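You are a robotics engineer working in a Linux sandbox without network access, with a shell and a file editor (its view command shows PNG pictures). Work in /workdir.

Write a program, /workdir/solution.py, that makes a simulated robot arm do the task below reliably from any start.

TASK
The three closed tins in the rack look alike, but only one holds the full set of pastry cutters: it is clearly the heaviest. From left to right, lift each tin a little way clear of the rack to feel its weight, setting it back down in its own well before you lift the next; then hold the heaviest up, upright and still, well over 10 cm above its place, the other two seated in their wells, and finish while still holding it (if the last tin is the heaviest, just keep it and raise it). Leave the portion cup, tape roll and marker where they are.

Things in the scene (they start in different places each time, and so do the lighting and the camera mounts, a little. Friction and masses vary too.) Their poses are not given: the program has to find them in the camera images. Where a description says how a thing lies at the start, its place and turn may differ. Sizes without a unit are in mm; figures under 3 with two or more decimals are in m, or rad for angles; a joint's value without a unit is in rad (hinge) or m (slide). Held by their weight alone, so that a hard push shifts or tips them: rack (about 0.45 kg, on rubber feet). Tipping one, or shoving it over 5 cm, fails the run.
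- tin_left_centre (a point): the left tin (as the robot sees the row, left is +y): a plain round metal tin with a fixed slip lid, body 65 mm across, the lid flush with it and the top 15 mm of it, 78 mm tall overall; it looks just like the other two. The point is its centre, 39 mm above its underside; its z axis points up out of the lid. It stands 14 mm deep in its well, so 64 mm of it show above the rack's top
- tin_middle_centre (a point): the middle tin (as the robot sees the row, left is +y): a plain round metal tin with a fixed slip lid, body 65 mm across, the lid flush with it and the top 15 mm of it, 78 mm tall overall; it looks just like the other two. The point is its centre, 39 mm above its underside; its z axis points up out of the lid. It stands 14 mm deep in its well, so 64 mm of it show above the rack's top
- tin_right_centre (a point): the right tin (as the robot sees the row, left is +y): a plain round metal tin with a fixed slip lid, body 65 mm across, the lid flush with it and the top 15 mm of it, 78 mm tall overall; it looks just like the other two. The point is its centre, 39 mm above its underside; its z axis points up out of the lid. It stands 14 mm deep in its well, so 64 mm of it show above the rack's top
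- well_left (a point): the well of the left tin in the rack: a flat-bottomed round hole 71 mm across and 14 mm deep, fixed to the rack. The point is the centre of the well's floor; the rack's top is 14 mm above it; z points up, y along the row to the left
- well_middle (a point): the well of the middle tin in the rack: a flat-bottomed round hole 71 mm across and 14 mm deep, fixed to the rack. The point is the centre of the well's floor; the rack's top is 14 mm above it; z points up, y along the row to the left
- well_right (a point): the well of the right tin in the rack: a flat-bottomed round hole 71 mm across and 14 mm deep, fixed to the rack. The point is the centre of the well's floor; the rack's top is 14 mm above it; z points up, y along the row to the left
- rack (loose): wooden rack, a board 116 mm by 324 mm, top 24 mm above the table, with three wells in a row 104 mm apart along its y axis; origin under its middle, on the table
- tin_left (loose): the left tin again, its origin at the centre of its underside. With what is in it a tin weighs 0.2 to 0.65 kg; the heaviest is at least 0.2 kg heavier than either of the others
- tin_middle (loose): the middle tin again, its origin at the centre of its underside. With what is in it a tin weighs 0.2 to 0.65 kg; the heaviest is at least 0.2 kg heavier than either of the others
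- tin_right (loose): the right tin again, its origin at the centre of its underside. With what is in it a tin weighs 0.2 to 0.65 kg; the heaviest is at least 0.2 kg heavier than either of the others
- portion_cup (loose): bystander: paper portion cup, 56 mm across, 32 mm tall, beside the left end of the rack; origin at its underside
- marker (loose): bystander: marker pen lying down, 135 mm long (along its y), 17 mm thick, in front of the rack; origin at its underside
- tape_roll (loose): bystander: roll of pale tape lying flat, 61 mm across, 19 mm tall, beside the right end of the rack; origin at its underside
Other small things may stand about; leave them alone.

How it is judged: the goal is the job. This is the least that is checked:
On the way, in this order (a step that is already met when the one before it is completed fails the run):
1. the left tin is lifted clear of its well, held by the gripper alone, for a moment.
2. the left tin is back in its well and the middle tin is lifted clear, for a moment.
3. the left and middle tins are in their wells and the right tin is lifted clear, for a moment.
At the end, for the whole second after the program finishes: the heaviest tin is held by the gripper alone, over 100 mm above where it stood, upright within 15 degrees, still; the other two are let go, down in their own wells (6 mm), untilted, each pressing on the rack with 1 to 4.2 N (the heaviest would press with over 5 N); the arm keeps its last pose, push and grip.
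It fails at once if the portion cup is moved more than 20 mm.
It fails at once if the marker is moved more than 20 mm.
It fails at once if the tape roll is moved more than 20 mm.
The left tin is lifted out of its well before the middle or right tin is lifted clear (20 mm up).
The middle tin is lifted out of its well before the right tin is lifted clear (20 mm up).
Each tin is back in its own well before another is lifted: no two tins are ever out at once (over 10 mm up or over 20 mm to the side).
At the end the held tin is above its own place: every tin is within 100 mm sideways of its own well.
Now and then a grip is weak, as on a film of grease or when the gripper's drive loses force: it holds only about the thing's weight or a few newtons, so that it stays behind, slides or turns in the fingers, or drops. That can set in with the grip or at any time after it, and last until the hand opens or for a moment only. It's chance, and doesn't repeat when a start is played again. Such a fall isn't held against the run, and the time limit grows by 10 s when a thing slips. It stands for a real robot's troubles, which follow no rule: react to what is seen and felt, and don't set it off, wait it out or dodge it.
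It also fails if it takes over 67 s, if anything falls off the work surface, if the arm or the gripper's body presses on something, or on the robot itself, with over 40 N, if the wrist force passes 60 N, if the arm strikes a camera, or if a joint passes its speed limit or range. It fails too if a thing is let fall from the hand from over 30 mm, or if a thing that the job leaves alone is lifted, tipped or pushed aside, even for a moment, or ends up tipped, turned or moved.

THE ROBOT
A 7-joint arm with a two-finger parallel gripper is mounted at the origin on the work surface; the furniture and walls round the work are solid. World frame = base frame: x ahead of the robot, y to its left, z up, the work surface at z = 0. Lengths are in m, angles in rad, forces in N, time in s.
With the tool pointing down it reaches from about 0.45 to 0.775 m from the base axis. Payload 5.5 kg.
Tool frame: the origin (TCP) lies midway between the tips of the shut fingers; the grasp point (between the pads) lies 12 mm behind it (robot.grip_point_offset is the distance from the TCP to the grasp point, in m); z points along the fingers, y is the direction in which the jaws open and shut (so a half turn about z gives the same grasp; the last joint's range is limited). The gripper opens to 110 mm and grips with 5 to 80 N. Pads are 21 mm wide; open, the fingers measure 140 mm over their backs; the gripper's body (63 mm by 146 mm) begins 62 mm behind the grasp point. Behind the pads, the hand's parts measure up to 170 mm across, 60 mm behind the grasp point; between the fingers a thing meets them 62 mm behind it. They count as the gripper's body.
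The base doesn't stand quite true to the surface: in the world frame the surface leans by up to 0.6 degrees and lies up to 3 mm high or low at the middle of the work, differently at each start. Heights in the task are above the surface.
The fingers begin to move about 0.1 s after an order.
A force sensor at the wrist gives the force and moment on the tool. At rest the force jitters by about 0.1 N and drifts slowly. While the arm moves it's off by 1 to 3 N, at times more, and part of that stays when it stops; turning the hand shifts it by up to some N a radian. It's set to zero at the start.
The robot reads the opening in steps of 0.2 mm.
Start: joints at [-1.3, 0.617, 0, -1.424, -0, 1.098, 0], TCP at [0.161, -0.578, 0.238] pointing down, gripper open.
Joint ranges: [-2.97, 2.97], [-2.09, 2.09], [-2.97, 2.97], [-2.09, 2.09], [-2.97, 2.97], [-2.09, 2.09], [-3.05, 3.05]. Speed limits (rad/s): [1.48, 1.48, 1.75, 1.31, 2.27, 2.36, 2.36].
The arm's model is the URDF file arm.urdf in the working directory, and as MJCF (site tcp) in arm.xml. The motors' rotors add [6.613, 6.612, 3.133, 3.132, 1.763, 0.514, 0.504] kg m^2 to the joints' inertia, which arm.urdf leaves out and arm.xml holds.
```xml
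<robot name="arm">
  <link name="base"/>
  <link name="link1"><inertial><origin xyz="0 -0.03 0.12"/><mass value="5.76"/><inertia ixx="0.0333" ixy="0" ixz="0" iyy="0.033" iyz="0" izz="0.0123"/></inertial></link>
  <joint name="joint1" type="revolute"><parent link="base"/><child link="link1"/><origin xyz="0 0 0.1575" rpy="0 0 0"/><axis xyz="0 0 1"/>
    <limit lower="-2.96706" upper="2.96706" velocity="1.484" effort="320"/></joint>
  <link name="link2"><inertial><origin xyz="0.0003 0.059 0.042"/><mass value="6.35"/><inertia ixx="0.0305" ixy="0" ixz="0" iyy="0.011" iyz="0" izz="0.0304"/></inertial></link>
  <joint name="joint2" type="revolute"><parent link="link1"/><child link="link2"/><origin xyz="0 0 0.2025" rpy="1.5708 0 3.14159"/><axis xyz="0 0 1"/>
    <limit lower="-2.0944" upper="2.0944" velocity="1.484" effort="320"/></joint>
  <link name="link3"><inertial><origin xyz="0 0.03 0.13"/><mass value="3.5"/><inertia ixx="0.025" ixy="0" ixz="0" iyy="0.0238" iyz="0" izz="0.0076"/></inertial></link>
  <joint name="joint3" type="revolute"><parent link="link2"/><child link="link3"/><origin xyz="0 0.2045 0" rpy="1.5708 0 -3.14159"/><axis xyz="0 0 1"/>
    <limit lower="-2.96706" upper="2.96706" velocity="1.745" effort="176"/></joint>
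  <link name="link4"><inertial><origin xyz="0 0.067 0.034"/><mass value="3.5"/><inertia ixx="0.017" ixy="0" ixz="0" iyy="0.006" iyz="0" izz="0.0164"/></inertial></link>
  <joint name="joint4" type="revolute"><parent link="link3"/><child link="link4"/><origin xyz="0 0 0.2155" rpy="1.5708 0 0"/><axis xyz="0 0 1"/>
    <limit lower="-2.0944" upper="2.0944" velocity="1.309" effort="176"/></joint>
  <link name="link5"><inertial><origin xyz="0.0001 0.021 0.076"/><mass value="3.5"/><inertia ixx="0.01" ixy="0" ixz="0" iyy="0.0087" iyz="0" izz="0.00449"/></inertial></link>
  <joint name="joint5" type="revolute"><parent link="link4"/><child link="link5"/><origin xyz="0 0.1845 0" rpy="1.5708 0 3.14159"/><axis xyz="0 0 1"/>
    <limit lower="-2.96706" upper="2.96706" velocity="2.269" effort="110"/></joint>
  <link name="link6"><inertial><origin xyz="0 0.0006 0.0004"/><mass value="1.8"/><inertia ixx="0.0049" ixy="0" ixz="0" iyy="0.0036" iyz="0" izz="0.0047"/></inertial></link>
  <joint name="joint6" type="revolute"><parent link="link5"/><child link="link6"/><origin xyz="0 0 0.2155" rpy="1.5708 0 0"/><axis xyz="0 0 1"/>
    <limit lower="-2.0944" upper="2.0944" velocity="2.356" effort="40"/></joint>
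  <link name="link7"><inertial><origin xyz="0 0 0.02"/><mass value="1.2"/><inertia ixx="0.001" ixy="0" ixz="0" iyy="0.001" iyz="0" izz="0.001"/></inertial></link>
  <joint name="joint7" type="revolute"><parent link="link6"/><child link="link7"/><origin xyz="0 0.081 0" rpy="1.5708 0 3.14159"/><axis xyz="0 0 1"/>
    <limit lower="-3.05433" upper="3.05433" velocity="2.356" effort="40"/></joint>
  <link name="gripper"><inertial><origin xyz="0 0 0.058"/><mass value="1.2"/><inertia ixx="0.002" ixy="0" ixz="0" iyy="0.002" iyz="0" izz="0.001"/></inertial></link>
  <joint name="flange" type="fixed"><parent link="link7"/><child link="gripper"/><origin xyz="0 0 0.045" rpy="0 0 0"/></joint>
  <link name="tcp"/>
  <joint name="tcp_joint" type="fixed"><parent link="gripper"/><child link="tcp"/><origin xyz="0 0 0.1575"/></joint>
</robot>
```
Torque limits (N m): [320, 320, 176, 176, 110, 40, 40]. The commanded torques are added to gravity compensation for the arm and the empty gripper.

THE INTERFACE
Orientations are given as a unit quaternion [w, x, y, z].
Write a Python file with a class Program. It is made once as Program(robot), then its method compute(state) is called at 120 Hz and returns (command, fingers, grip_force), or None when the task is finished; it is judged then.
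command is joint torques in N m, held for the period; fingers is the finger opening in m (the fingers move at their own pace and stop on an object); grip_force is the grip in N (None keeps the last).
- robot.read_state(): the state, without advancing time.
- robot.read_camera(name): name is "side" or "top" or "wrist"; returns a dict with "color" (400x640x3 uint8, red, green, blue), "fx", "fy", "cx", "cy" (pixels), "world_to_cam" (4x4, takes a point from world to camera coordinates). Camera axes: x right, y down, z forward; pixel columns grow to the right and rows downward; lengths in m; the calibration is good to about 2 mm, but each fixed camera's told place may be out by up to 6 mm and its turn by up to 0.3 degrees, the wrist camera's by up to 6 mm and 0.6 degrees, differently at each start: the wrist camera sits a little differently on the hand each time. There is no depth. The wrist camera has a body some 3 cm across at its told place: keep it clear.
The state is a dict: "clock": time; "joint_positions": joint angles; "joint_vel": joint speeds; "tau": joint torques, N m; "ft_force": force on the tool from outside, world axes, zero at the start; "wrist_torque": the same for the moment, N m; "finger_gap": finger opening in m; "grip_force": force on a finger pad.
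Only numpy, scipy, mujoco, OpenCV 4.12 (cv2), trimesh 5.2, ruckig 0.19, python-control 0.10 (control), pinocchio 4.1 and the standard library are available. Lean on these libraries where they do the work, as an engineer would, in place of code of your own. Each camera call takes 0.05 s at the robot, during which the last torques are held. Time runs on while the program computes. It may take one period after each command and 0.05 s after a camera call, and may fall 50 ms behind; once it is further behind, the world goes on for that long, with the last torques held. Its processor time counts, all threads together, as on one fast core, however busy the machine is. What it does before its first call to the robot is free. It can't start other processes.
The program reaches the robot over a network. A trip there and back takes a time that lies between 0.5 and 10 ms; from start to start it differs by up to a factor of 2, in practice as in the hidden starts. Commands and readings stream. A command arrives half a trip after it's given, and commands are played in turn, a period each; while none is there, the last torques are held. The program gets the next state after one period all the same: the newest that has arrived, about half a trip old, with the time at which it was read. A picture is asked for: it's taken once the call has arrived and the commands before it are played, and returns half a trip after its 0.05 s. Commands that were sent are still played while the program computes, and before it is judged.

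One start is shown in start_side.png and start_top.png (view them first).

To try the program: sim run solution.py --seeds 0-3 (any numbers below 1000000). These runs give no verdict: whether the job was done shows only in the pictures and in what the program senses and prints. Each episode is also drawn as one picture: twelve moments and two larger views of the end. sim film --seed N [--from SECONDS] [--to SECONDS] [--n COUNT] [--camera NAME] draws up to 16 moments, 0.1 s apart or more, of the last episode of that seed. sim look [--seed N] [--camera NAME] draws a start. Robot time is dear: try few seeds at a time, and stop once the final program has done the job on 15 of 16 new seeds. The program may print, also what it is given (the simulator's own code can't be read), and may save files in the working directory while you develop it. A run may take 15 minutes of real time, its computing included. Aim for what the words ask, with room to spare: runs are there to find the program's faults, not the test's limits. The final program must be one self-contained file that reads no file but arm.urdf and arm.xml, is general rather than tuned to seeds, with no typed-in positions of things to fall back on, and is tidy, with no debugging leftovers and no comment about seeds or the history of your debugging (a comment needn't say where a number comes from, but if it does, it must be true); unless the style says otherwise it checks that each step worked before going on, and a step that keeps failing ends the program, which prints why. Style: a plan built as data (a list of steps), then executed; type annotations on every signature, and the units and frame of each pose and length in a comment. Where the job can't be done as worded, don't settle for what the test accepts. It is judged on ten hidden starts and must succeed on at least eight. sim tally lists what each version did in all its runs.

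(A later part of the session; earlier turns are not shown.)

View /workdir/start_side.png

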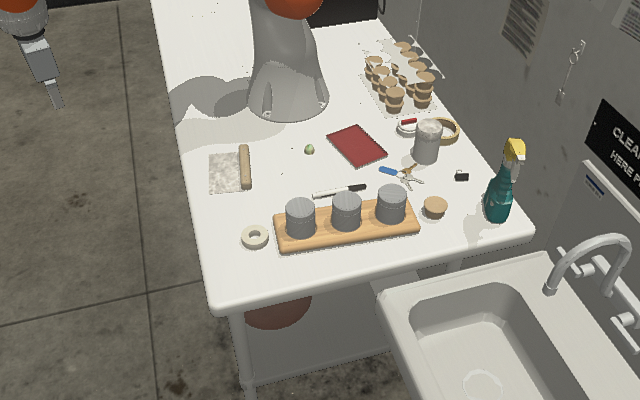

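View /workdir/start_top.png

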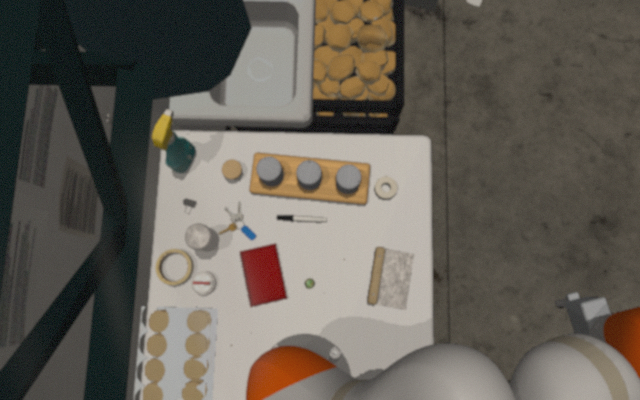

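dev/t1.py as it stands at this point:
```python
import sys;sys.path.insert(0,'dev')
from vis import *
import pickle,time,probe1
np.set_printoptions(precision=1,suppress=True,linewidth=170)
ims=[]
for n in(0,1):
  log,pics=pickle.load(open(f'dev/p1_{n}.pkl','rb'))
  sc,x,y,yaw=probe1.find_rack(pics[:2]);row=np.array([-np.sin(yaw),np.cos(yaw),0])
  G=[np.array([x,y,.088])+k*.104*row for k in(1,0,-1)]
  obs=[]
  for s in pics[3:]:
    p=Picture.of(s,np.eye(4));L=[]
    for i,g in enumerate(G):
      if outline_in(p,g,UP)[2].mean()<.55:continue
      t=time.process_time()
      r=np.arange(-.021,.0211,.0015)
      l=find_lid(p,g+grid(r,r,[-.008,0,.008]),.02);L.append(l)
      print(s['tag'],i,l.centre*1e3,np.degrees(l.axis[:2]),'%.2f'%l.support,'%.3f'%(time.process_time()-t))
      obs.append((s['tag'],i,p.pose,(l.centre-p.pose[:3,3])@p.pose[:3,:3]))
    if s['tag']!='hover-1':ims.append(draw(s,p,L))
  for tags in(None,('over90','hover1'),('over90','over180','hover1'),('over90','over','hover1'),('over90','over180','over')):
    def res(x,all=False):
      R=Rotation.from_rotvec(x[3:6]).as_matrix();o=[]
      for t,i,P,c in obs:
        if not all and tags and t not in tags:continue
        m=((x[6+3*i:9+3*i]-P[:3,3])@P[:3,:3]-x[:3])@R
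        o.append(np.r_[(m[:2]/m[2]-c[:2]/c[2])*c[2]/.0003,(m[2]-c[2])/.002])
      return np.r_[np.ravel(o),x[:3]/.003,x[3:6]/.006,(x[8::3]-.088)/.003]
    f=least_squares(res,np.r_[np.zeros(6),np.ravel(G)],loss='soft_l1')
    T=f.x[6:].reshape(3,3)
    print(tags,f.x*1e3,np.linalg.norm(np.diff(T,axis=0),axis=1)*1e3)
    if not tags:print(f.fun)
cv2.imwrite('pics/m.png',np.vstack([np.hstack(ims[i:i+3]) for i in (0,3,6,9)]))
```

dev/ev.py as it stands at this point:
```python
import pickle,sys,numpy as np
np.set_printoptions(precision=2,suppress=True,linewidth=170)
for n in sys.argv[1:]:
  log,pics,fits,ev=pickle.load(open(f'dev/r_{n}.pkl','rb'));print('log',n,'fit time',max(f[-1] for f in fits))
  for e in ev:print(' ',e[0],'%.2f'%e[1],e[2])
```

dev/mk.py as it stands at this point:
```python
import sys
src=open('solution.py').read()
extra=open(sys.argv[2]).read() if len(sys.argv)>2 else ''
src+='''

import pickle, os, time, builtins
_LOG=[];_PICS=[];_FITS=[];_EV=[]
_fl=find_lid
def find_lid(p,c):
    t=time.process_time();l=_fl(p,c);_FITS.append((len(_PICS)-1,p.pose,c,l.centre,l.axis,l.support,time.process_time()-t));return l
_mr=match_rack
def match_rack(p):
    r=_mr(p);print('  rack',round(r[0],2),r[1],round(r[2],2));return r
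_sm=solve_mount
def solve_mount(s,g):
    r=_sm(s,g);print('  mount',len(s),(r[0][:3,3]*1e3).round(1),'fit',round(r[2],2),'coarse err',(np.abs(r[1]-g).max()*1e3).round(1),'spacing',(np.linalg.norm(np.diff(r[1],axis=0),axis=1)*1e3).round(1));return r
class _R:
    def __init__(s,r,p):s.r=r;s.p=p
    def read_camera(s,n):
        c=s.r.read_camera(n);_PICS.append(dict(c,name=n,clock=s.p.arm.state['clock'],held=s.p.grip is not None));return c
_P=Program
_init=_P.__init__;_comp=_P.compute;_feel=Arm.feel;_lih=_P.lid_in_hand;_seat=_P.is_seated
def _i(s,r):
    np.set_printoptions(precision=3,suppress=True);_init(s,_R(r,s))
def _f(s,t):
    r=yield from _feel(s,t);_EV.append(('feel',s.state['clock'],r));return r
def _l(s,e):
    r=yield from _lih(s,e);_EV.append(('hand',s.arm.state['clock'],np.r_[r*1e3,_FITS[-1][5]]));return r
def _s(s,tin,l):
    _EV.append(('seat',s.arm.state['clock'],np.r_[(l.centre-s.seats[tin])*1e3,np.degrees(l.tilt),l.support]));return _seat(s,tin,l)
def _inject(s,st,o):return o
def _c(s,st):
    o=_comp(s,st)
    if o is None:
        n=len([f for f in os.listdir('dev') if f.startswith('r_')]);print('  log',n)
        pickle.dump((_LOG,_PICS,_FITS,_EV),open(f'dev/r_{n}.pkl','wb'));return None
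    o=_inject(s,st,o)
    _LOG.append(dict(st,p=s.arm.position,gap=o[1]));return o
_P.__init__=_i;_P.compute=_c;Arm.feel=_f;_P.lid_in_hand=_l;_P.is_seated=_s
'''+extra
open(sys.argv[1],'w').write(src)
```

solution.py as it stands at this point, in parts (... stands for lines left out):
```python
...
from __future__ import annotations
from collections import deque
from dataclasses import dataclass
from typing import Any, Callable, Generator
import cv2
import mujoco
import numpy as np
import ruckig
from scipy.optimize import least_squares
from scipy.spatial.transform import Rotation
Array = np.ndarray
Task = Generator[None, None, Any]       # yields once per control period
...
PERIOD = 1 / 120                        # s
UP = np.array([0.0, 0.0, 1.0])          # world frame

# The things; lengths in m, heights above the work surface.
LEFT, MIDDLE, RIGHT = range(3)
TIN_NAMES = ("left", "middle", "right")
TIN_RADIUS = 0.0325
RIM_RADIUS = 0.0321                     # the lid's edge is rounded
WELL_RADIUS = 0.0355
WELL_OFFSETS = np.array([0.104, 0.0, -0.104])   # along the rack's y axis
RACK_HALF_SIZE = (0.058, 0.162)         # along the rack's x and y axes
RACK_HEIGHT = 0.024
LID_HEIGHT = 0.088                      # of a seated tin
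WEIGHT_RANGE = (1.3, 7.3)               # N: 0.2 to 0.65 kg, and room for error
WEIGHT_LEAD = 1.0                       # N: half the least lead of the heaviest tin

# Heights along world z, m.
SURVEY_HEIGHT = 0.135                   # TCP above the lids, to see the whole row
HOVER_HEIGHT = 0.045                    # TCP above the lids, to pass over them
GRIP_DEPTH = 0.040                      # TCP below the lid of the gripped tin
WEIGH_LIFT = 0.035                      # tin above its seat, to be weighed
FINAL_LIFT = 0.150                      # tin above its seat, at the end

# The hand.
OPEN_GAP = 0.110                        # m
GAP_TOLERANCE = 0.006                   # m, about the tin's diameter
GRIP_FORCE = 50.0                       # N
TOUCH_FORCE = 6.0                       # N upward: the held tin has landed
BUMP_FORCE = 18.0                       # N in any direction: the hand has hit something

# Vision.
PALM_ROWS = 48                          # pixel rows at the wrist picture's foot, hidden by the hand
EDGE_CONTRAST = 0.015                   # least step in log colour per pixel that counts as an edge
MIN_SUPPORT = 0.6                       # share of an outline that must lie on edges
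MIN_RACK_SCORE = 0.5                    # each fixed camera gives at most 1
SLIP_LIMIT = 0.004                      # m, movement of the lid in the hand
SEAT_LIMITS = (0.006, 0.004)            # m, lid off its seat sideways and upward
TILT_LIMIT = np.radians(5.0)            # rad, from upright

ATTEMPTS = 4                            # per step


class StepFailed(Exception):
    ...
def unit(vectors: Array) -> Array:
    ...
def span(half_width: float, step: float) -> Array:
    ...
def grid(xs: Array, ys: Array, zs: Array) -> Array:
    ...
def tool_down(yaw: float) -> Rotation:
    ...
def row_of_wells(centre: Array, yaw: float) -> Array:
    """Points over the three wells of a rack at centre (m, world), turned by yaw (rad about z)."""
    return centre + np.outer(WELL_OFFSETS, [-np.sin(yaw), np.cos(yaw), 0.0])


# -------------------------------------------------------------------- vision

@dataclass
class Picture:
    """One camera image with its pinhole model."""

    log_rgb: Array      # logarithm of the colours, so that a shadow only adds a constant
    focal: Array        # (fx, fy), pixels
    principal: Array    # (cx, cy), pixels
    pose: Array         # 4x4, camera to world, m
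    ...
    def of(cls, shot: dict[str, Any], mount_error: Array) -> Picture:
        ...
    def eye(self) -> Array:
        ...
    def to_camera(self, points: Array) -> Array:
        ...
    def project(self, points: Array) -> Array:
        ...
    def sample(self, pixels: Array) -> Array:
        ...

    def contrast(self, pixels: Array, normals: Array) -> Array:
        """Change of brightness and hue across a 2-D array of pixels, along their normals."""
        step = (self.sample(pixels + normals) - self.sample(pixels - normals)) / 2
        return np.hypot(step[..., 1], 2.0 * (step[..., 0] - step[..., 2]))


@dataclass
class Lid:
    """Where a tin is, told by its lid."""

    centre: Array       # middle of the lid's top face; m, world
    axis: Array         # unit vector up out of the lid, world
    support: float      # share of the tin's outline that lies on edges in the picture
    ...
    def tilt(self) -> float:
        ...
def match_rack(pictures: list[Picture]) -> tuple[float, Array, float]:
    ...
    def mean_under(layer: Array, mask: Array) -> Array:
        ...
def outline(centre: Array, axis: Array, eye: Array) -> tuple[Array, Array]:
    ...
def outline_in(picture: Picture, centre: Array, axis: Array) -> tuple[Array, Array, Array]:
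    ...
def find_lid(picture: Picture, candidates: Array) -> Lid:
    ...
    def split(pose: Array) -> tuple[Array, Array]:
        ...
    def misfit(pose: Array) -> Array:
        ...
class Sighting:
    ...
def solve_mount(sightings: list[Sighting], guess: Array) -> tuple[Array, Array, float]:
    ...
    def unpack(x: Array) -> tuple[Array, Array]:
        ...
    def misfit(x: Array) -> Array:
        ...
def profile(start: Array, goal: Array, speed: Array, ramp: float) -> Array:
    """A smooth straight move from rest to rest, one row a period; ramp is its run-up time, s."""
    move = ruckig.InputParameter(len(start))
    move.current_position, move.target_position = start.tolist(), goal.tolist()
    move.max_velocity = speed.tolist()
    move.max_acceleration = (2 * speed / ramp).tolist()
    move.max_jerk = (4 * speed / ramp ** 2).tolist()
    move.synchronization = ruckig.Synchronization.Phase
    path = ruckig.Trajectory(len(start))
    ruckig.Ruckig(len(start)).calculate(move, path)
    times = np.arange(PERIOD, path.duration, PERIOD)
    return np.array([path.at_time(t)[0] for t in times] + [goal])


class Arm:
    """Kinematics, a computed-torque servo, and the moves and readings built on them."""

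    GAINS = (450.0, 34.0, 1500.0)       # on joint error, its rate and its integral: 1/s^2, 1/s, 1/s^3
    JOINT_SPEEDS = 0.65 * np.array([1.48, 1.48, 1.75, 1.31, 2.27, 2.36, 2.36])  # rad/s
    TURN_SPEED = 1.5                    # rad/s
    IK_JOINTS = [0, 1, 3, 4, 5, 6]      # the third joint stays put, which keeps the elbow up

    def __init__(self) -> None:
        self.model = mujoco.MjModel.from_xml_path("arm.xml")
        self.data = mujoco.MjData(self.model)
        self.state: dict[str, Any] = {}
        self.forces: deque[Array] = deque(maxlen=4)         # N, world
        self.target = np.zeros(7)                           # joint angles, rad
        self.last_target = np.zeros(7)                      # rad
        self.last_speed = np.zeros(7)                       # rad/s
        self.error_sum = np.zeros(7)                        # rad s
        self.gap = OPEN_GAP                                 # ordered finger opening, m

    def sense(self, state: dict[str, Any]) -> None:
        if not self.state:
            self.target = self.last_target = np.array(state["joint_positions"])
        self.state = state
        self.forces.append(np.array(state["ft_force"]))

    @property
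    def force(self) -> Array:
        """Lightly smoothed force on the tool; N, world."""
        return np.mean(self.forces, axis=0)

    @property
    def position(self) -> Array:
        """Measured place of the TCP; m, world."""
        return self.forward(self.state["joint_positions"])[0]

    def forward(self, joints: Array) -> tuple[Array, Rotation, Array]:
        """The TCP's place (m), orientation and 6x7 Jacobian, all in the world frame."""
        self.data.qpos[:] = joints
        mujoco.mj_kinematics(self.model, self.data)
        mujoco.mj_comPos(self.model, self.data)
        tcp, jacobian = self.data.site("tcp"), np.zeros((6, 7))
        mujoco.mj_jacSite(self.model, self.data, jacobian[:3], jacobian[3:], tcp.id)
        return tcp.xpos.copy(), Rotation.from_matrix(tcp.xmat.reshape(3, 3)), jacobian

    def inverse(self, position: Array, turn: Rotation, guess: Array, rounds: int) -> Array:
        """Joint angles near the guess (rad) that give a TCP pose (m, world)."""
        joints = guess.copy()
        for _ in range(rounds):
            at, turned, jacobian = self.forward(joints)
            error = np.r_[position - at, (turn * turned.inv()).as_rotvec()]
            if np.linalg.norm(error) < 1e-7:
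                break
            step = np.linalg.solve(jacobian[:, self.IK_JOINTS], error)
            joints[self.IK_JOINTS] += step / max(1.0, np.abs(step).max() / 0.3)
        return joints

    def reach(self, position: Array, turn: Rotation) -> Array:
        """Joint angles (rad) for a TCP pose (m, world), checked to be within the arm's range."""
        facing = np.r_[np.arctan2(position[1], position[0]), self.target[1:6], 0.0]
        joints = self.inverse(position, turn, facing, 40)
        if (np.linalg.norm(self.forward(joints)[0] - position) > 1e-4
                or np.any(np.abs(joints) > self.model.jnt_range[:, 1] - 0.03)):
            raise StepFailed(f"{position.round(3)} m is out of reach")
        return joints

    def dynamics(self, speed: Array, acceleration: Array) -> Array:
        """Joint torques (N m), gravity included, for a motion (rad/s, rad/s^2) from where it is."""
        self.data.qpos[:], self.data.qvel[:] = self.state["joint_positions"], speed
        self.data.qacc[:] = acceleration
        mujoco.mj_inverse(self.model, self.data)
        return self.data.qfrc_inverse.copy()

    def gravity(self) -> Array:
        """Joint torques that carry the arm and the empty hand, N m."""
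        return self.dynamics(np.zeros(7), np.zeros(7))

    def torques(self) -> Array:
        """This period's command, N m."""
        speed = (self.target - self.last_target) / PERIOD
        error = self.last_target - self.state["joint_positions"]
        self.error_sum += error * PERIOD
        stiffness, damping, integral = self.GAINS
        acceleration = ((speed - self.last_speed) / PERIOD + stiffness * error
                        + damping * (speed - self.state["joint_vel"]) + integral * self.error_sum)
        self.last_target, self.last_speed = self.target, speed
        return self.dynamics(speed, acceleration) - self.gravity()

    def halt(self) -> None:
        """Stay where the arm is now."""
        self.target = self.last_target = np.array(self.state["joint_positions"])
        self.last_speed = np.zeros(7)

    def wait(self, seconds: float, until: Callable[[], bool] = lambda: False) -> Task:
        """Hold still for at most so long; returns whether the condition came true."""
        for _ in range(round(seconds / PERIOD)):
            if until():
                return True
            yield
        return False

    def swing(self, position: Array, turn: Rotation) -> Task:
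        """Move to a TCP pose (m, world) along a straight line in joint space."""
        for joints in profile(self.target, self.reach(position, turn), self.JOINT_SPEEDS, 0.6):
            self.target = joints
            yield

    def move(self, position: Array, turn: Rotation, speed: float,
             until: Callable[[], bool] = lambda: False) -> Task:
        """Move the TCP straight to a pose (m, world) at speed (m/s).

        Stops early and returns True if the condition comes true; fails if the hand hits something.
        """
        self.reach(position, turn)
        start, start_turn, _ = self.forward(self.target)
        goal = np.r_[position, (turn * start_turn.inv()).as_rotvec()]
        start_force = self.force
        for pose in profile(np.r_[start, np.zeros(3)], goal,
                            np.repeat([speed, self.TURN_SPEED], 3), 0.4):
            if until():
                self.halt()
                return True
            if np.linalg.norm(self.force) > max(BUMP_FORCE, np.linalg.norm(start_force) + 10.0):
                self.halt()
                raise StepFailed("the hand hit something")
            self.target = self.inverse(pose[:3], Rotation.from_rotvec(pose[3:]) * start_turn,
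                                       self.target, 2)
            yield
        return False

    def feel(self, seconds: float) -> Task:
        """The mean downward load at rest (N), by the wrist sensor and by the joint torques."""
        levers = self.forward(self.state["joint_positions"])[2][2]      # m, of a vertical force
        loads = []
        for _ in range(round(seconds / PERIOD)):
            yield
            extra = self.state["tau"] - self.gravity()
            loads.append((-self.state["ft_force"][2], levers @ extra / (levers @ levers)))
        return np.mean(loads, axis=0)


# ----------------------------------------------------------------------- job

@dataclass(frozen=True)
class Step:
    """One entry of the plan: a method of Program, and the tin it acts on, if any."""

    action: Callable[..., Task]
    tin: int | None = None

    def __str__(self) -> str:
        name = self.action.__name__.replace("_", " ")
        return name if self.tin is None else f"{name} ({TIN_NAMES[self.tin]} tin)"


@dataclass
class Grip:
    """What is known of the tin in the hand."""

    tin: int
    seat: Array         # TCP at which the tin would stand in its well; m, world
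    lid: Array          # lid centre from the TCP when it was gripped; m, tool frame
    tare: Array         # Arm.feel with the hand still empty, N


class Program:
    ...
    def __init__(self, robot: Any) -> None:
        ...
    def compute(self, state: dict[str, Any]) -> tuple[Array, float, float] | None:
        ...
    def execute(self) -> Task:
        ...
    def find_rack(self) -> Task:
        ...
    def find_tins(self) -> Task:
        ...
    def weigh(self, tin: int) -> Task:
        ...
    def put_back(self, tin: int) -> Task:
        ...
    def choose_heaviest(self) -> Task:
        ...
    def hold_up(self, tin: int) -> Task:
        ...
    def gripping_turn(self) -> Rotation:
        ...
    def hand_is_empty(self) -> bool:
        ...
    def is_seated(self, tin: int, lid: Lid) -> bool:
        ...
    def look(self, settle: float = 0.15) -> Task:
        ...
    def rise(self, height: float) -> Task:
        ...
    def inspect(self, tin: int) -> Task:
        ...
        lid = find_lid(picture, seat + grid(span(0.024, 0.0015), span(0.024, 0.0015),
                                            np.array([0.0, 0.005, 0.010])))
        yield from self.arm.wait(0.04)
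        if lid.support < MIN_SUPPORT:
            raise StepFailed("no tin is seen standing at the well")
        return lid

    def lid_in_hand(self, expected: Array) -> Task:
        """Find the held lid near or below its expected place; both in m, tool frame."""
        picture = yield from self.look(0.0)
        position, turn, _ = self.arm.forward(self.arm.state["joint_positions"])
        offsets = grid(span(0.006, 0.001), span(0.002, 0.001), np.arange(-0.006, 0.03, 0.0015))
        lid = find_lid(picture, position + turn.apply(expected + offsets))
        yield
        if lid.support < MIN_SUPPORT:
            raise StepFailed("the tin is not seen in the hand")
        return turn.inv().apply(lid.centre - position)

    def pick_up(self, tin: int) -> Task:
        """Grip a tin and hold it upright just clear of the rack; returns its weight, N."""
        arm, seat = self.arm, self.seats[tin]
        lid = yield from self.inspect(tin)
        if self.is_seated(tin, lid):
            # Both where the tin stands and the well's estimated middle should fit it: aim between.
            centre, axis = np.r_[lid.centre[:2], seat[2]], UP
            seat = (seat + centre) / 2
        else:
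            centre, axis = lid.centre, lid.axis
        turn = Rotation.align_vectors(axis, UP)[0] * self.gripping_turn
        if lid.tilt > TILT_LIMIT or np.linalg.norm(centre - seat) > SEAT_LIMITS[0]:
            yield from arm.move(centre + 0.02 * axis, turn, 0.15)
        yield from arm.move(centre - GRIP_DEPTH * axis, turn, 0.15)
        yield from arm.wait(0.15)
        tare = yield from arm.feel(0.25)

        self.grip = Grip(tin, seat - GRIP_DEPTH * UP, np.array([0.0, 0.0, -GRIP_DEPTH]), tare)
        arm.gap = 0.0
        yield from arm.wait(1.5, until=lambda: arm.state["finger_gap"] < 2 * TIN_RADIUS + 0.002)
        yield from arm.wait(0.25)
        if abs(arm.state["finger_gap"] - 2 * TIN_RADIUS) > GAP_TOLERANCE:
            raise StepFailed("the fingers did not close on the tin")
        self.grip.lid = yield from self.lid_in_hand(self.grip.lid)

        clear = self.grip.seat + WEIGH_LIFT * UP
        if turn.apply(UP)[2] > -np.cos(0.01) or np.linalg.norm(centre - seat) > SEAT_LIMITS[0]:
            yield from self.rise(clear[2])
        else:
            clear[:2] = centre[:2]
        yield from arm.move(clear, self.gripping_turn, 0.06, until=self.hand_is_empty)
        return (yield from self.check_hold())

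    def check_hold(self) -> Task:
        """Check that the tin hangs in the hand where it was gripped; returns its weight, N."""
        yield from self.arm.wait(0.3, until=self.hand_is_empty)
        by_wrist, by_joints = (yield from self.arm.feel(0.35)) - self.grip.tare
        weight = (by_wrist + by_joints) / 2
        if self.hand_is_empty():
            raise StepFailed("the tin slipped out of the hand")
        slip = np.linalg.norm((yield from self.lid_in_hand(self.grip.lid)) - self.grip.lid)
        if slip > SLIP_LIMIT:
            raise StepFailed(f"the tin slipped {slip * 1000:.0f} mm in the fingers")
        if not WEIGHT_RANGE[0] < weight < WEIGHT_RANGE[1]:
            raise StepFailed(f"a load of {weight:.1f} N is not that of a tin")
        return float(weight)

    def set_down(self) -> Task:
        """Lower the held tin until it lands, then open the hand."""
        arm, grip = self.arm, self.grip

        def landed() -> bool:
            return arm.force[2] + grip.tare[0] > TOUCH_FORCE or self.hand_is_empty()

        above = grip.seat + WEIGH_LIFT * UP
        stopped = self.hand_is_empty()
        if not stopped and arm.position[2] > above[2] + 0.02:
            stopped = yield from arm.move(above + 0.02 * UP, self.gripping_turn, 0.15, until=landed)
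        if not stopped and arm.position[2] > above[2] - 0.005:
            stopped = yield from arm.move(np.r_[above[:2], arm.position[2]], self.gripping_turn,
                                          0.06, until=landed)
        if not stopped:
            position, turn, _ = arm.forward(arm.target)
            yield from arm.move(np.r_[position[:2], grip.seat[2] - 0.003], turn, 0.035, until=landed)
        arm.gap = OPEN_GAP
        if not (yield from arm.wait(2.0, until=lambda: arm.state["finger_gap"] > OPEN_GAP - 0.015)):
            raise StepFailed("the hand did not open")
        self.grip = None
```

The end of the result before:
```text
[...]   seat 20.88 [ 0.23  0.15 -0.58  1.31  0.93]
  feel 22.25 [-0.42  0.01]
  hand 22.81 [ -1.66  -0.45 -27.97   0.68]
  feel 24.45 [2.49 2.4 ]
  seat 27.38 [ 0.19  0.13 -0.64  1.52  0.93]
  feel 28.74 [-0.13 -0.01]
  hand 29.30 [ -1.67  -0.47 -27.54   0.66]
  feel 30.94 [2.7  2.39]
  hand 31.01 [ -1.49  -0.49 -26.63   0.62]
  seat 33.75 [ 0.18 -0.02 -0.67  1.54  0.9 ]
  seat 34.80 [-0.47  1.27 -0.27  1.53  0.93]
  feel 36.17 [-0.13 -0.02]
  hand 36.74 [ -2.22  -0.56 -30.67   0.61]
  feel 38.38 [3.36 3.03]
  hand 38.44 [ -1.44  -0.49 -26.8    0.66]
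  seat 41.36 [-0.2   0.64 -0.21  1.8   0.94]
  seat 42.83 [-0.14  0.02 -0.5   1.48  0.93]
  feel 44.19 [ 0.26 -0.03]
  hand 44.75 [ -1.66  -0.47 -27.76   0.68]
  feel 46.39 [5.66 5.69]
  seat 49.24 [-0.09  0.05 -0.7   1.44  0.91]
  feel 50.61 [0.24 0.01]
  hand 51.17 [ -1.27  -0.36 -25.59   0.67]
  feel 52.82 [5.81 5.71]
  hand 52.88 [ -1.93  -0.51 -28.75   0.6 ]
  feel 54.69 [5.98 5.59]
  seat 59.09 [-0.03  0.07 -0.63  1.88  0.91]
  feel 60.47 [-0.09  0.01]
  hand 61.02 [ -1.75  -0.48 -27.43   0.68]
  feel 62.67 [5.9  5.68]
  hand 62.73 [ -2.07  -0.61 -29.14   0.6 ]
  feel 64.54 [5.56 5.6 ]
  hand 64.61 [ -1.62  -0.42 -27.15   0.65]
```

```bash
cd /workdir; cat > dev/show.py <<'E'
import pickle,sys,numpy as np,cv2
sys.path.insert(0,'.')
import solution as S
def draw(shot,pose,c,a):
    im=shot['color'][...,::-1].copy();im=(255*(im/255.)**.7).astype(np.uint8);p=S.Picture.of(shot,np.eye(4));p.pose=pose
    px,n,s=S.outline_in(p,c,a)
    for q in px[s][::2]:cv2.circle(im,tuple(np.round(q*8).astype(int)),8,(0,255,0),-1,cv2.LINE_AA,3)
    return im
def sheet(ims,n=3):
    while len(ims)%n:ims.append(ims[0]*0)
    cv2.imwrite('pics/m.png',np.vstack([np.hstack(ims[i:i+n]) for i in range(0,len(ims),n)]))
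if __name__=='__main__':
  ims=[]
  for a in sys.argv[1:]:
    n,t0,t1=a.split(':');log,pics,fits,ev=pickle.load(open(f'dev/r_{n}.pkl','rb'))
    for i,pose,c,ce,ax,su,_ in fits:
        if float(t0)<=pics[i]['clock']<=float(t1):
            im=draw(pics[i],pose,ce,ax);cv2.putText(im,'%s t=%.1f s=%.2f'%(n,pics[i]['clock'],su),(5,20),0,.7,(0,255,255),2);ims.append(im)
  sheet(ims)
E
python dev/show.py 0:8:10 1:8:10 2:8:11 2:16:18.1 2:52:55 2:64:65
```

View /workdir/pics/m.png

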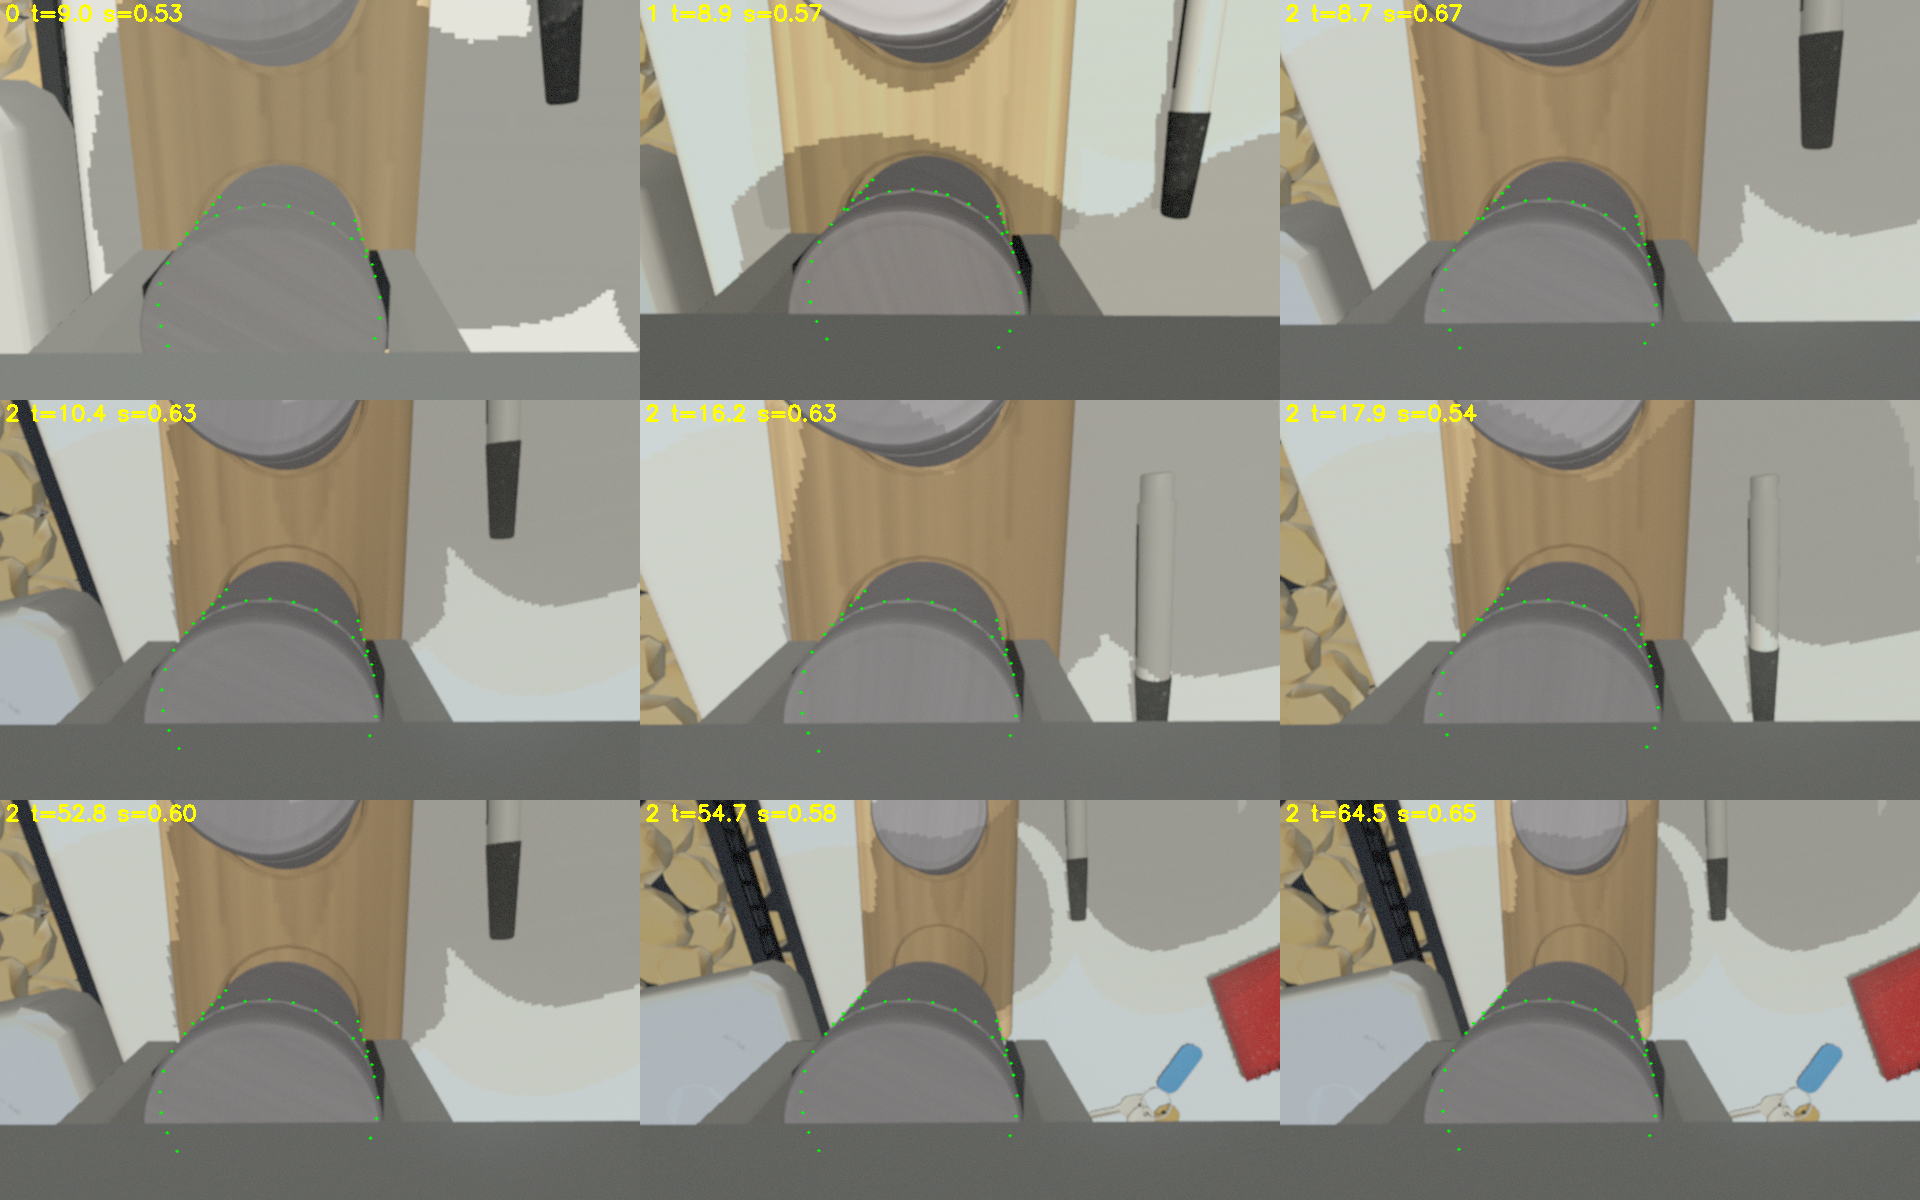

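```bash
cd /workdir; cat > dev/t2.py <<'E'
import sys;sys.path.insert(0,'.')
import solution as S,pickle,numpy as np,cv2
np.set_printoptions(precision=1,suppress=True,linewidth=170)
def shift(a,b,lid):
    near=S.unit((a.eye-lid)*(1,1,0))
    rim,seam=a.project(lid+S.TIN_RADIUS*near-np.outer([0,.015],S.UP)).round().astype(int)
    def ed(p,m):
        w=p.log_rgb[seam[1]-12-m:rim[1]+12+m,rim[0]-55-m//4:rim[0]+55+m//4,1]
        return np.tanh(cv2.Sobel(cv2.blur(w,(5,1)),-1,0,1,scale=1/8)/.015)
    sc=cv2.matchTemplate(ed(b,32),ed(a,0),cv2.TM_CCOEFF_NORMED)
    _,best,_,at=cv2.minMaxLoc(sc)
    return at[0]-8,at[1]-32,round(best,2),round(float(np.r_[sc[:28],sc[37:]].max()),2)
for n in(0,1,2):
  log,pics,fits,ev=pickle.load(open(f'dev/r_{n}.pkl','rb'))
  print([round(f[-1],3) for f in fits[:9]])
  T=np.array([l['clock'] for l in log]);ref=None
  for i,pose,*_ in fits:
    if not pics[i]['held']:
        if n==2:ref=None
        continue
    p=S.Picture.of(pics[i],np.eye(4));p.pose=pose
    if ref is None:ref=p;lid=log[np.searchsorted(T,pics[i]['clock'])]['p']+.04*S.UP
    else:print(n,round(pics[i]['clock'],1),shift(ref,p,lid))
F=np.array([l['ft_force'] for l in log]);k=np.linalg.norm(F,axis=1);print(T[k>9].round(1))
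for l in log:
    if (8.2<l['clock']<9.3 or 11.4<l['clock']<12.6) and round(l['clock']*120)%4==0:print('%.2f'%l['clock'],l['p']*1e3,l['ft_force'],'%.1f %.1f'%(l['finger_gap']*1e3,l['grip_force']))
E
python dev/t2.py
```

```text
[0.024, 0.027, 0.024, 0.052, 0.023, 0.025, 0.076, 0.124, 0.02]
0 12.6 (-1, -1, 0.83, 0.33)
0 16.6 (0, 1, 0.85, 0.32)
0 20.2 (0, 1, 0.87, 0.33)
[0.021, 0.023, 0.023, 0.048, 0.026, 0.034, 0.024, 0.152, 0.02]
1 12.5 (0, 0, 0.91, 0.32)
1 16.1 (0, 0, 0.91, 0.32)
1 20.0 (0, 0, 0.92, 0.3)
[0.024, 0.039, 0.021, 0.049, 0.025, 0.024, 0.092, 0.033, 0.024]
2 10.4 (0, 0, 0.93, 0.35)
2 17.9 (0, 0, 0.93, 0.29)
2 24.4 (0, 0, 0.93, 0.29)
2 30.9 (0, 0, 0.93, 0.31)
2 38.4 (0, 0, 0.92, 0.29)
2 46.4 (0, 0, 0.93, 0.32)
2 52.8 (0, 0, 0.93, 0.34)
2 54.7 (0, 0, 0.93, 0.34)
2 62.7 (0, 0, 0.93, 0.32)
2 64.5 (0, 0, 0.93, 0.32)
[ 1.4  1.5 11.9 11.9 11.9 11.9 19.5 19.5 19.5 19.5 26.  26.  26.  26.  26.  32.4 32.4 32.4 32.4 39.9 39.9 39.9 39.9 39.9 47.9 47.9 47.9 47.9 57.7 57.7 57.8 57.8]
8.23 [564.3  35.5  47.2] [ 0.6  1.1 -0.4] 110.0 0.0
8.27 [564.3  35.5  47.2] [ 0.4  1.3 -0.3] 110.0 0.0
8.30 [564.3  35.5  47.2] [ 0.6  1.3 -0.2] 110.0 0.0
8.33 [564.3  35.5  47.2] [ 0.5  1.4 -0.2] 108.4 0.0
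8.37 [564.3  35.5  47.3] [ 0.6  1.2 -0.4] 100.8 0.0
8.40 [564.3  35.5  47.2] [ 0.4  1.3 -0.4] 90.1 0.0
8.43 [564.3  35.5  47.2] [ 0.7  1.2 -0.2] 77.6 0.0
8.47 [564.3  35.5  47.2] [ 0.2  1.5 -0.2] 64.6 11.8
8.50 [564.3  35.5  47.2] [ 0.6  1.4 -0.6] 64.1 50.0
8.53 [564.3  35.5  47.2] [ 0.7  1.2 -0.3] 64.1 50.0
8.57 [564.3  35.5  47.2] [ 0.6  1.2 -0.7] 64.1 50.0
8.60 [564.3  35.5  47.2] [ 0.7  1.2 -0.4] 64.1 50.0
8.63 [564.3  35.5  47.2] [ 0.6  1.1 -0.3] 64.1 50.0
8.67 [564.3  35.5  47.2] [ 0.7  1.2 -0.6] 64.1 50.0
8.70 [564.3  35.5  47.2] [ 0.8  1.3 -0.7] 64.1 50.0
8.80 [564.3  35.5  47.2] [ 0.9  1.4 -1. ] 64.1 50.0
8.83 [564.3  35.5  47.3] [ 1.1  1.3 -3.2] 64.1 50.0
8.87 [564.2  35.5  47.3] [ 0.5  1.  -6.4] 64.1 50.0
8.90 [564.1  35.5  47.5] [ 0.8  1.4 -6.6] 64.1 50.0
8.93 [564.   35.5  47.9] [ 0.6  1.1 -6.6] 64.1 50.0
8.97 [563.9  35.5  48.6] [ 1.3  0.8 -6.9] 64.1 50.0
9.00 [563.9  35.5  49.7] [ 0.6  0.8 -7.2] 64.1 50.0
9.03 [563.9  35.5  51.1] [ 0.3  0.8 -6.5] 64.1 50.0
9.07 [564.   35.4  52.8] [ 0.1  1.  -5.7] 64.1 50.0
9.10 [564.   35.4  54.6] [ 0.6  0.3 -5. ] 64.1 50.0
9.13 [564.1  35.5  56.5] [ 0.5  0.1 -4.6] 64.1 50.0
9.17 [564.1  35.5  58.5] [-0.5  0.7 -4.3] 64.1 50.0
9.20 [564.1  35.5  60.5] [-0.6  1.4 -4.9] 64.1 50.0
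9.23 [564.2  35.5  62.6] [ 0.8 -0.  -5.5] 64.1 50.0
9.27 [564.2  35.5  64.6] [ 1.   0.1 -5.8] 64.1 50.0
11.43 [564.4  35.3  61.9] [-0.1  1.2 -5.9] 64.1 50.0
11.47 [564.4  35.3  60.7] [ 0.4  0.8 -5.9] 64.1 50.0
11.50 [564.4  35.3  59.5] [ 1.1  0.9 -6.2] 64.1 50.0
11.53 [564.4  35.3  58.3] [-0.1  1.4 -6.3] 64.1 50.0
11.57 [564.4  35.3  57.2] [-0.2  0.7 -6.2] 64.1 50.0
11.60 [564.4  35.3  56. ] [-0.2  0.8 -6.4] 64.1 50.0
11.63 [564.4  35.3  54.9] [ 0.3  0.5 -6.5] 64.1 50.0
11.67 [564.4  35.3  53.7] [ 0.8  1.4 -6.1] 64.1 50.0
11.70 [564.4  35.3  52.5] [ 0.3  1.  -6.4] 64.1 50.0
11.73 [564.4  35.3  51.4] [ 0.5  1.3 -6. ] 64.1 50.0
11.77 [564.4  35.3  50.2] [ 0.4  0.7 -6.2] 64.1 50.0
11.80 [564.4  35.3  49.1] [ 0.8  0.7 -5.9] 64.1 50.0
11.83 [564.4  35.3  48. ] [-0.3  0.6 -5.9] 64.1 50.0
11.87 [564.4  35.3  47.1] [-4.3  0.2 23. ] 64.1 50.0
11.90 [564.5  35.3  47.2] [-3.5 -0.4  5.1] 64.1 50.0
11.93 [564.4  35.3  47.3] [-0.2  0.5 -4.8] 64.1 50.0
11.97 [564.4  35.3  47.3] [-0.6 -0.1 -2.9] 64.1 50.0
12.00 [564.4  35.3  47.3] [0.3 0.5 0.1] 67.1 0.0
12.03 [564.6  35.3  47.3] [0.4 0.3 0.1] 75.7 0.0
12.07 [564.8  35.3  47.4] [ 0.5  1.  -0. ] 86.9 0.0
12.10 [564.9  35.4  47.4] [0.4 0.6 0. ] 98.2 0.0
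12.13 [564.9  35.4  47.4] [ 0.5  0.7 -0.4] 104.2 0.0
12.17 [564.9  35.4  47.7] [ 0.5  0.8 -0.4] 107.0 0.0
12.20 [564.8  35.4  48.4] [ 0.5  1.1 -1.3] 108.6 0.0
12.23 [564.8  35.4  49.7] [ 0.2  1.3 -2.4] 109.3 0.0
12.27 [564.8  35.4  51.8] [ 0.4  1.7 -2.5] 109.6 0.0
12.30 [564.7  35.4  54.9] [-1.1  0.5 -3.5] 109.8 0.0
12.33 [564.7  35.4  59. ] [ 0.   1.3 -0.5] 110.0 0.0
12.37 [564.7  35.4  64. ] [ 1.1 -0.7 -0.5] 110.0 0.0
12.40 [564.7  35.4  69.6] [ 0.8 -0.7 -1.1] 110.0 0.0
12.43 [564.7  35.3  75.7] [-0.9 -0.5 -1.1] 110.0 0.0
12.47 [564.6  35.4  82.2] [-0.3  0.4  0.4] 110.0 0.0
12.50 [564.6  35.4  88.7] [-0.9 -0.7  0.2] 110.0 0.0
12.53 [564.6  35.3  95.3] [ 0.2 -1.2 -0.6] 110.0 0.0
12.57 [564.6  35.3 101.8] [-0.4  0.8  0.3] 110.0 0.0
```

```bash
cd /workdir; cat > dev/ed.py <<'E'
s=open('solution.py').read()
def rep(a,b):
    global s
    assert s.count(a)==1,(s.count(a),a)
    s=s.replace(a,b)
def between(a,b,new):
    global s
    i=s.index(a);j=s.index(b,i) if b else len(s)
    s=s[:i]+new+s[j:]
def save():open('solution.py','w').write(s)
E
python - <<'E'
exec(open('dev/ed.py').read())
rep('''RIM_RADIUS = 0.0321                     # the lid's edge is rounded
''','''RIM_RADIUS = 0.0321                     # the lid's edge is rounded
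SEAM_DEPTH = 0.015                      # where the lid ends, below the tin's top
''')
rep('''SLIP_LIMIT = 0.004                      # m, movement of the lid in the hand
''','''SLIP_LIMIT = 3.5                        # pixels that the held lid may shift; one is 1 mm or less
MIN_LIKENESS = 0.4                      # correlation between two pictures of the same grip
''')
rep('PALM_ROWS = 48 ','PALM_ROWS = 60 ')
rep('''@dataclass
class Sighting:''','''def has_slipped(before: Picture, now: Picture, lid: Array) -> bool:
    """Whether the near edge and seam of the held lid have moved between two wrist pictures.

    lid is the lid's centre when the first picture was taken; m, world.
    """
    near_edge = lid + TIN_RADIUS * unit((before.eye - lid) * (1, 1, 0))
    edge, seam = before.project(np.array([near_edge, near_edge - SEAM_DEPTH * UP]))
    search = np.array([8, 32])          # pixels, across and down

    def lines(picture: Picture, margin: Array) -> Array:
        size = np.array([110, round(abs(edge[1] - seam[1])) + 24]) + 2 * margin
        patch = cv2.getRectSubPix(picture.log_rgb[..., 1], size.tolist(), ((edge + seam) / 2).tolist())
        return np.tanh(cv2.Sobel(cv2.blur(patch, (5, 1)), -1, 0, 1, scale=1 / 8) / EDGE_CONTRAST)

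    scores = cv2.matchTemplate(lines(now, search), lines(before, 0 * search), cv2.TM_CCOEFF_NORMED)
    _, likeness, _, place = cv2.minMaxLoc(scores)
    return likeness < MIN_LIKENESS or np.linalg.norm(place - search) > SLIP_LIMIT


@dataclass
class Sighting:''')
between('    lid: Array          # lid centre from the TCP','\n\nclass Program','''    tare: Array         # Arm.feel with the hand still empty, N
    lid: Array          # the lid's centre when it was gripped; m, world
    picture: Picture    # the wrist camera's view at that moment
''')
rep('''    tin: int
    seat: Array ''','''    seat: Array ''')
between('    def lid_in_hand','    def pick_up','')
between('        self.grip = Grip(','    def check_hold','''        arm.gap = 0.0
        yield from arm.wait(1.0, until=lambda: arm.state["finger_gap"] < 2 * TIN_RADIUS + 0.002)
        self.grip = Grip(seat - GRIP_DEPTH * UP, tare, centre, (yield from self.look()))
        if abs(arm.state["finger_gap"] - 2 * TIN_RADIUS) > GAP_TOLERANCE:
            raise StepFailed("the fingers did not close on the tin")

        if not seated:
            yield from self.rise(self.grip.seat[2] + WEIGH_LIFT)
        over = self.grip.seat if not seated else centre
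        yield from arm.move(np.r_[over[:2], self.grip.seat[2] + WEIGH_LIFT], self.gripping_turn, 0.06,
                            until=self.hand_is_empty)
        return (yield from self.check_hold())

''')
rep('''        if self.is_seated(tin, lid):
            # Both''','''        seated = self.is_seated(tin, lid)
        if seated:
            # Both''')
rep('''        if lid.tilt > TILT_LIMIT or np.linalg.norm(centre - seat) > SEAT_LIMITS[0]:
''','''        if not seated:
''')
between('        weight = (by_wrist','        if not WEIGHT_RANGE','''        weight = 0.25 * by_wrist + 0.75 * by_joints     # the wrist sensor's zero wanders more
        if self.hand_is_empty():
            raise StepFailed("the tin slipped out of the hand")
        if has_slipped(self.grip.picture, (yield from self.look(0.0)), self.grip.lid):
            raise StepFailed("the tin slipped in the fingers")
''')
between('        above = grip.seat + WEIGH','        arm.gap = OPEN_GAP','''        for height, speed in LOWERING:
            if arm.position[2] > grip.seat[2] + height - 0.002:
                if (yield from arm.move(grip.seat + height * UP, self.gripping_turn, speed, landed)):
                    break
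''')
rep('''FINAL_LIFT = 0.150                      # tin above its seat, at the end
''','''FINAL_LIFT = 0.150                      # tin above its seat, at the end
LOWERING = ((WEIGH_LIFT, 0.1), (0.004, 0.035), (-0.004, 0.012))     # (tin above its seat, m/s)
''')
save()
s=open('dev/mk.py').read()
s=s.replace(";_lih=_P.lid_in_hand","").replace("_P.lid_in_hand=_l;","")
i=s.index("def _l(s,e)");j=s.index("def _s(")
s=s[:i]+'''_mm=cv2.minMaxLoc
def _m(x):
    r=_mm(x);_EV.append(('hand',_PICS[-1]['clock'],np.array([r[3][0]-8,r[3][1]-32,r[1]])));return r
cv2.minMaxLoc=_m
'''+s[j:]
open('dev/mk.py','w').write(s)
E
sed -n '/def pick_up/,$p' solution.py
```

```text
    def pick_up(self, tin: int) -> Task:
        """Grip a tin and hold it upright just clear of the rack; returns its weight, N."""
        arm, seat = self.arm, self.seats[tin]
        lid = yield from self.inspect(tin)
        seated = self.is_seated(tin, lid)
        if seated:
            # Both where the tin stands and the well's estimated middle should fit it: aim between.
            centre, axis = np.r_[lid.centre[:2], seat[2]], UP
            seat = (seat + centre) / 2
        else:
            centre, axis = lid.centre, lid.axis
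        turn = Rotation.align_vectors(axis, UP)[0] * self.gripping_turn
        if not seated:
            yield from arm.move(centre + 0.02 * axis, turn, 0.15)
        yield from arm.move(centre - GRIP_DEPTH * axis, turn, 0.15)
        yield from arm.wait(0.15)
        tare = yield from arm.feel(0.25)

        arm.gap = 0.0
        yield from arm.wait(1.0, until=lambda: arm.state["finger_gap"] < 2 * TIN_RADIUS + 0.002)
        self.grip = Grip(seat - GRIP_DEPTH * UP, tare, centre, (yield from self.look()))
        if abs(arm.state["finger_gap"] - 2 * TIN_RADIUS) > GAP_TOLERANCE:
            raise StepFailed("the fingers did not close on the tin")

        if not seated:
            yield from self.rise(self.grip.seat[2] + WEIGH_LIFT)
        over = self.grip.seat if not seated else centre
        yield from arm.move(np.r_[over[:2], self.grip.seat[2] + WEIGH_LIFT], self.gripping_turn, 0.06,
                            until=self.hand_is_empty)
        return (yield from self.check_hold())

    def check_hold(self) -> Task:
        """Check that the tin hangs in the hand where it was gripped; returns its weight, N."""
        yield from self.arm.wait(0.3, until=self.hand_is_empty)
        by_wrist, by_joints = (yield from self.arm.feel(0.35)) - self.grip.tare
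        weight = 0.25 * by_wrist + 0.75 * by_joints     # the wrist sensor's zero wanders more
        if self.hand_is_empty():
            raise StepFailed("the tin slipped out of the hand")
        if has_slipped(self.grip.picture, (yield from self.look(0.0)), self.grip.lid):
            raise StepFailed("the tin slipped in the fingers")
        if not WEIGHT_RANGE[0] < weight < WEIGHT_RANGE[1]:
            raise StepFailed(f"a load of {weight:.1f} N is not that of a tin")
        return float(weight)

    def set_down(self) -> Task:
        """Lower the held tin until it lands, then open the hand."""
        arm, grip = self.arm, self.grip

        def landed() -> bool:
            return arm.force[2] + grip.tare[0] > TOUCH_FORCE or self.hand_is_empty()

        for height, speed in LOWERING:
            if arm.position[2] > grip.seat[2] + height - 0.002:
                if (yield from arm.move(grip.seat + height * UP, self.gripping_turn, speed, landed)):
                    break
        arm.gap = OPEN_GAP
        if not (yield from arm.wait(2.0, until=lambda: arm.state["finger_gap"] > OPEN_GAP - 0.015)):
            raise StepFailed("the hand did not open")
        self.grip = None
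```

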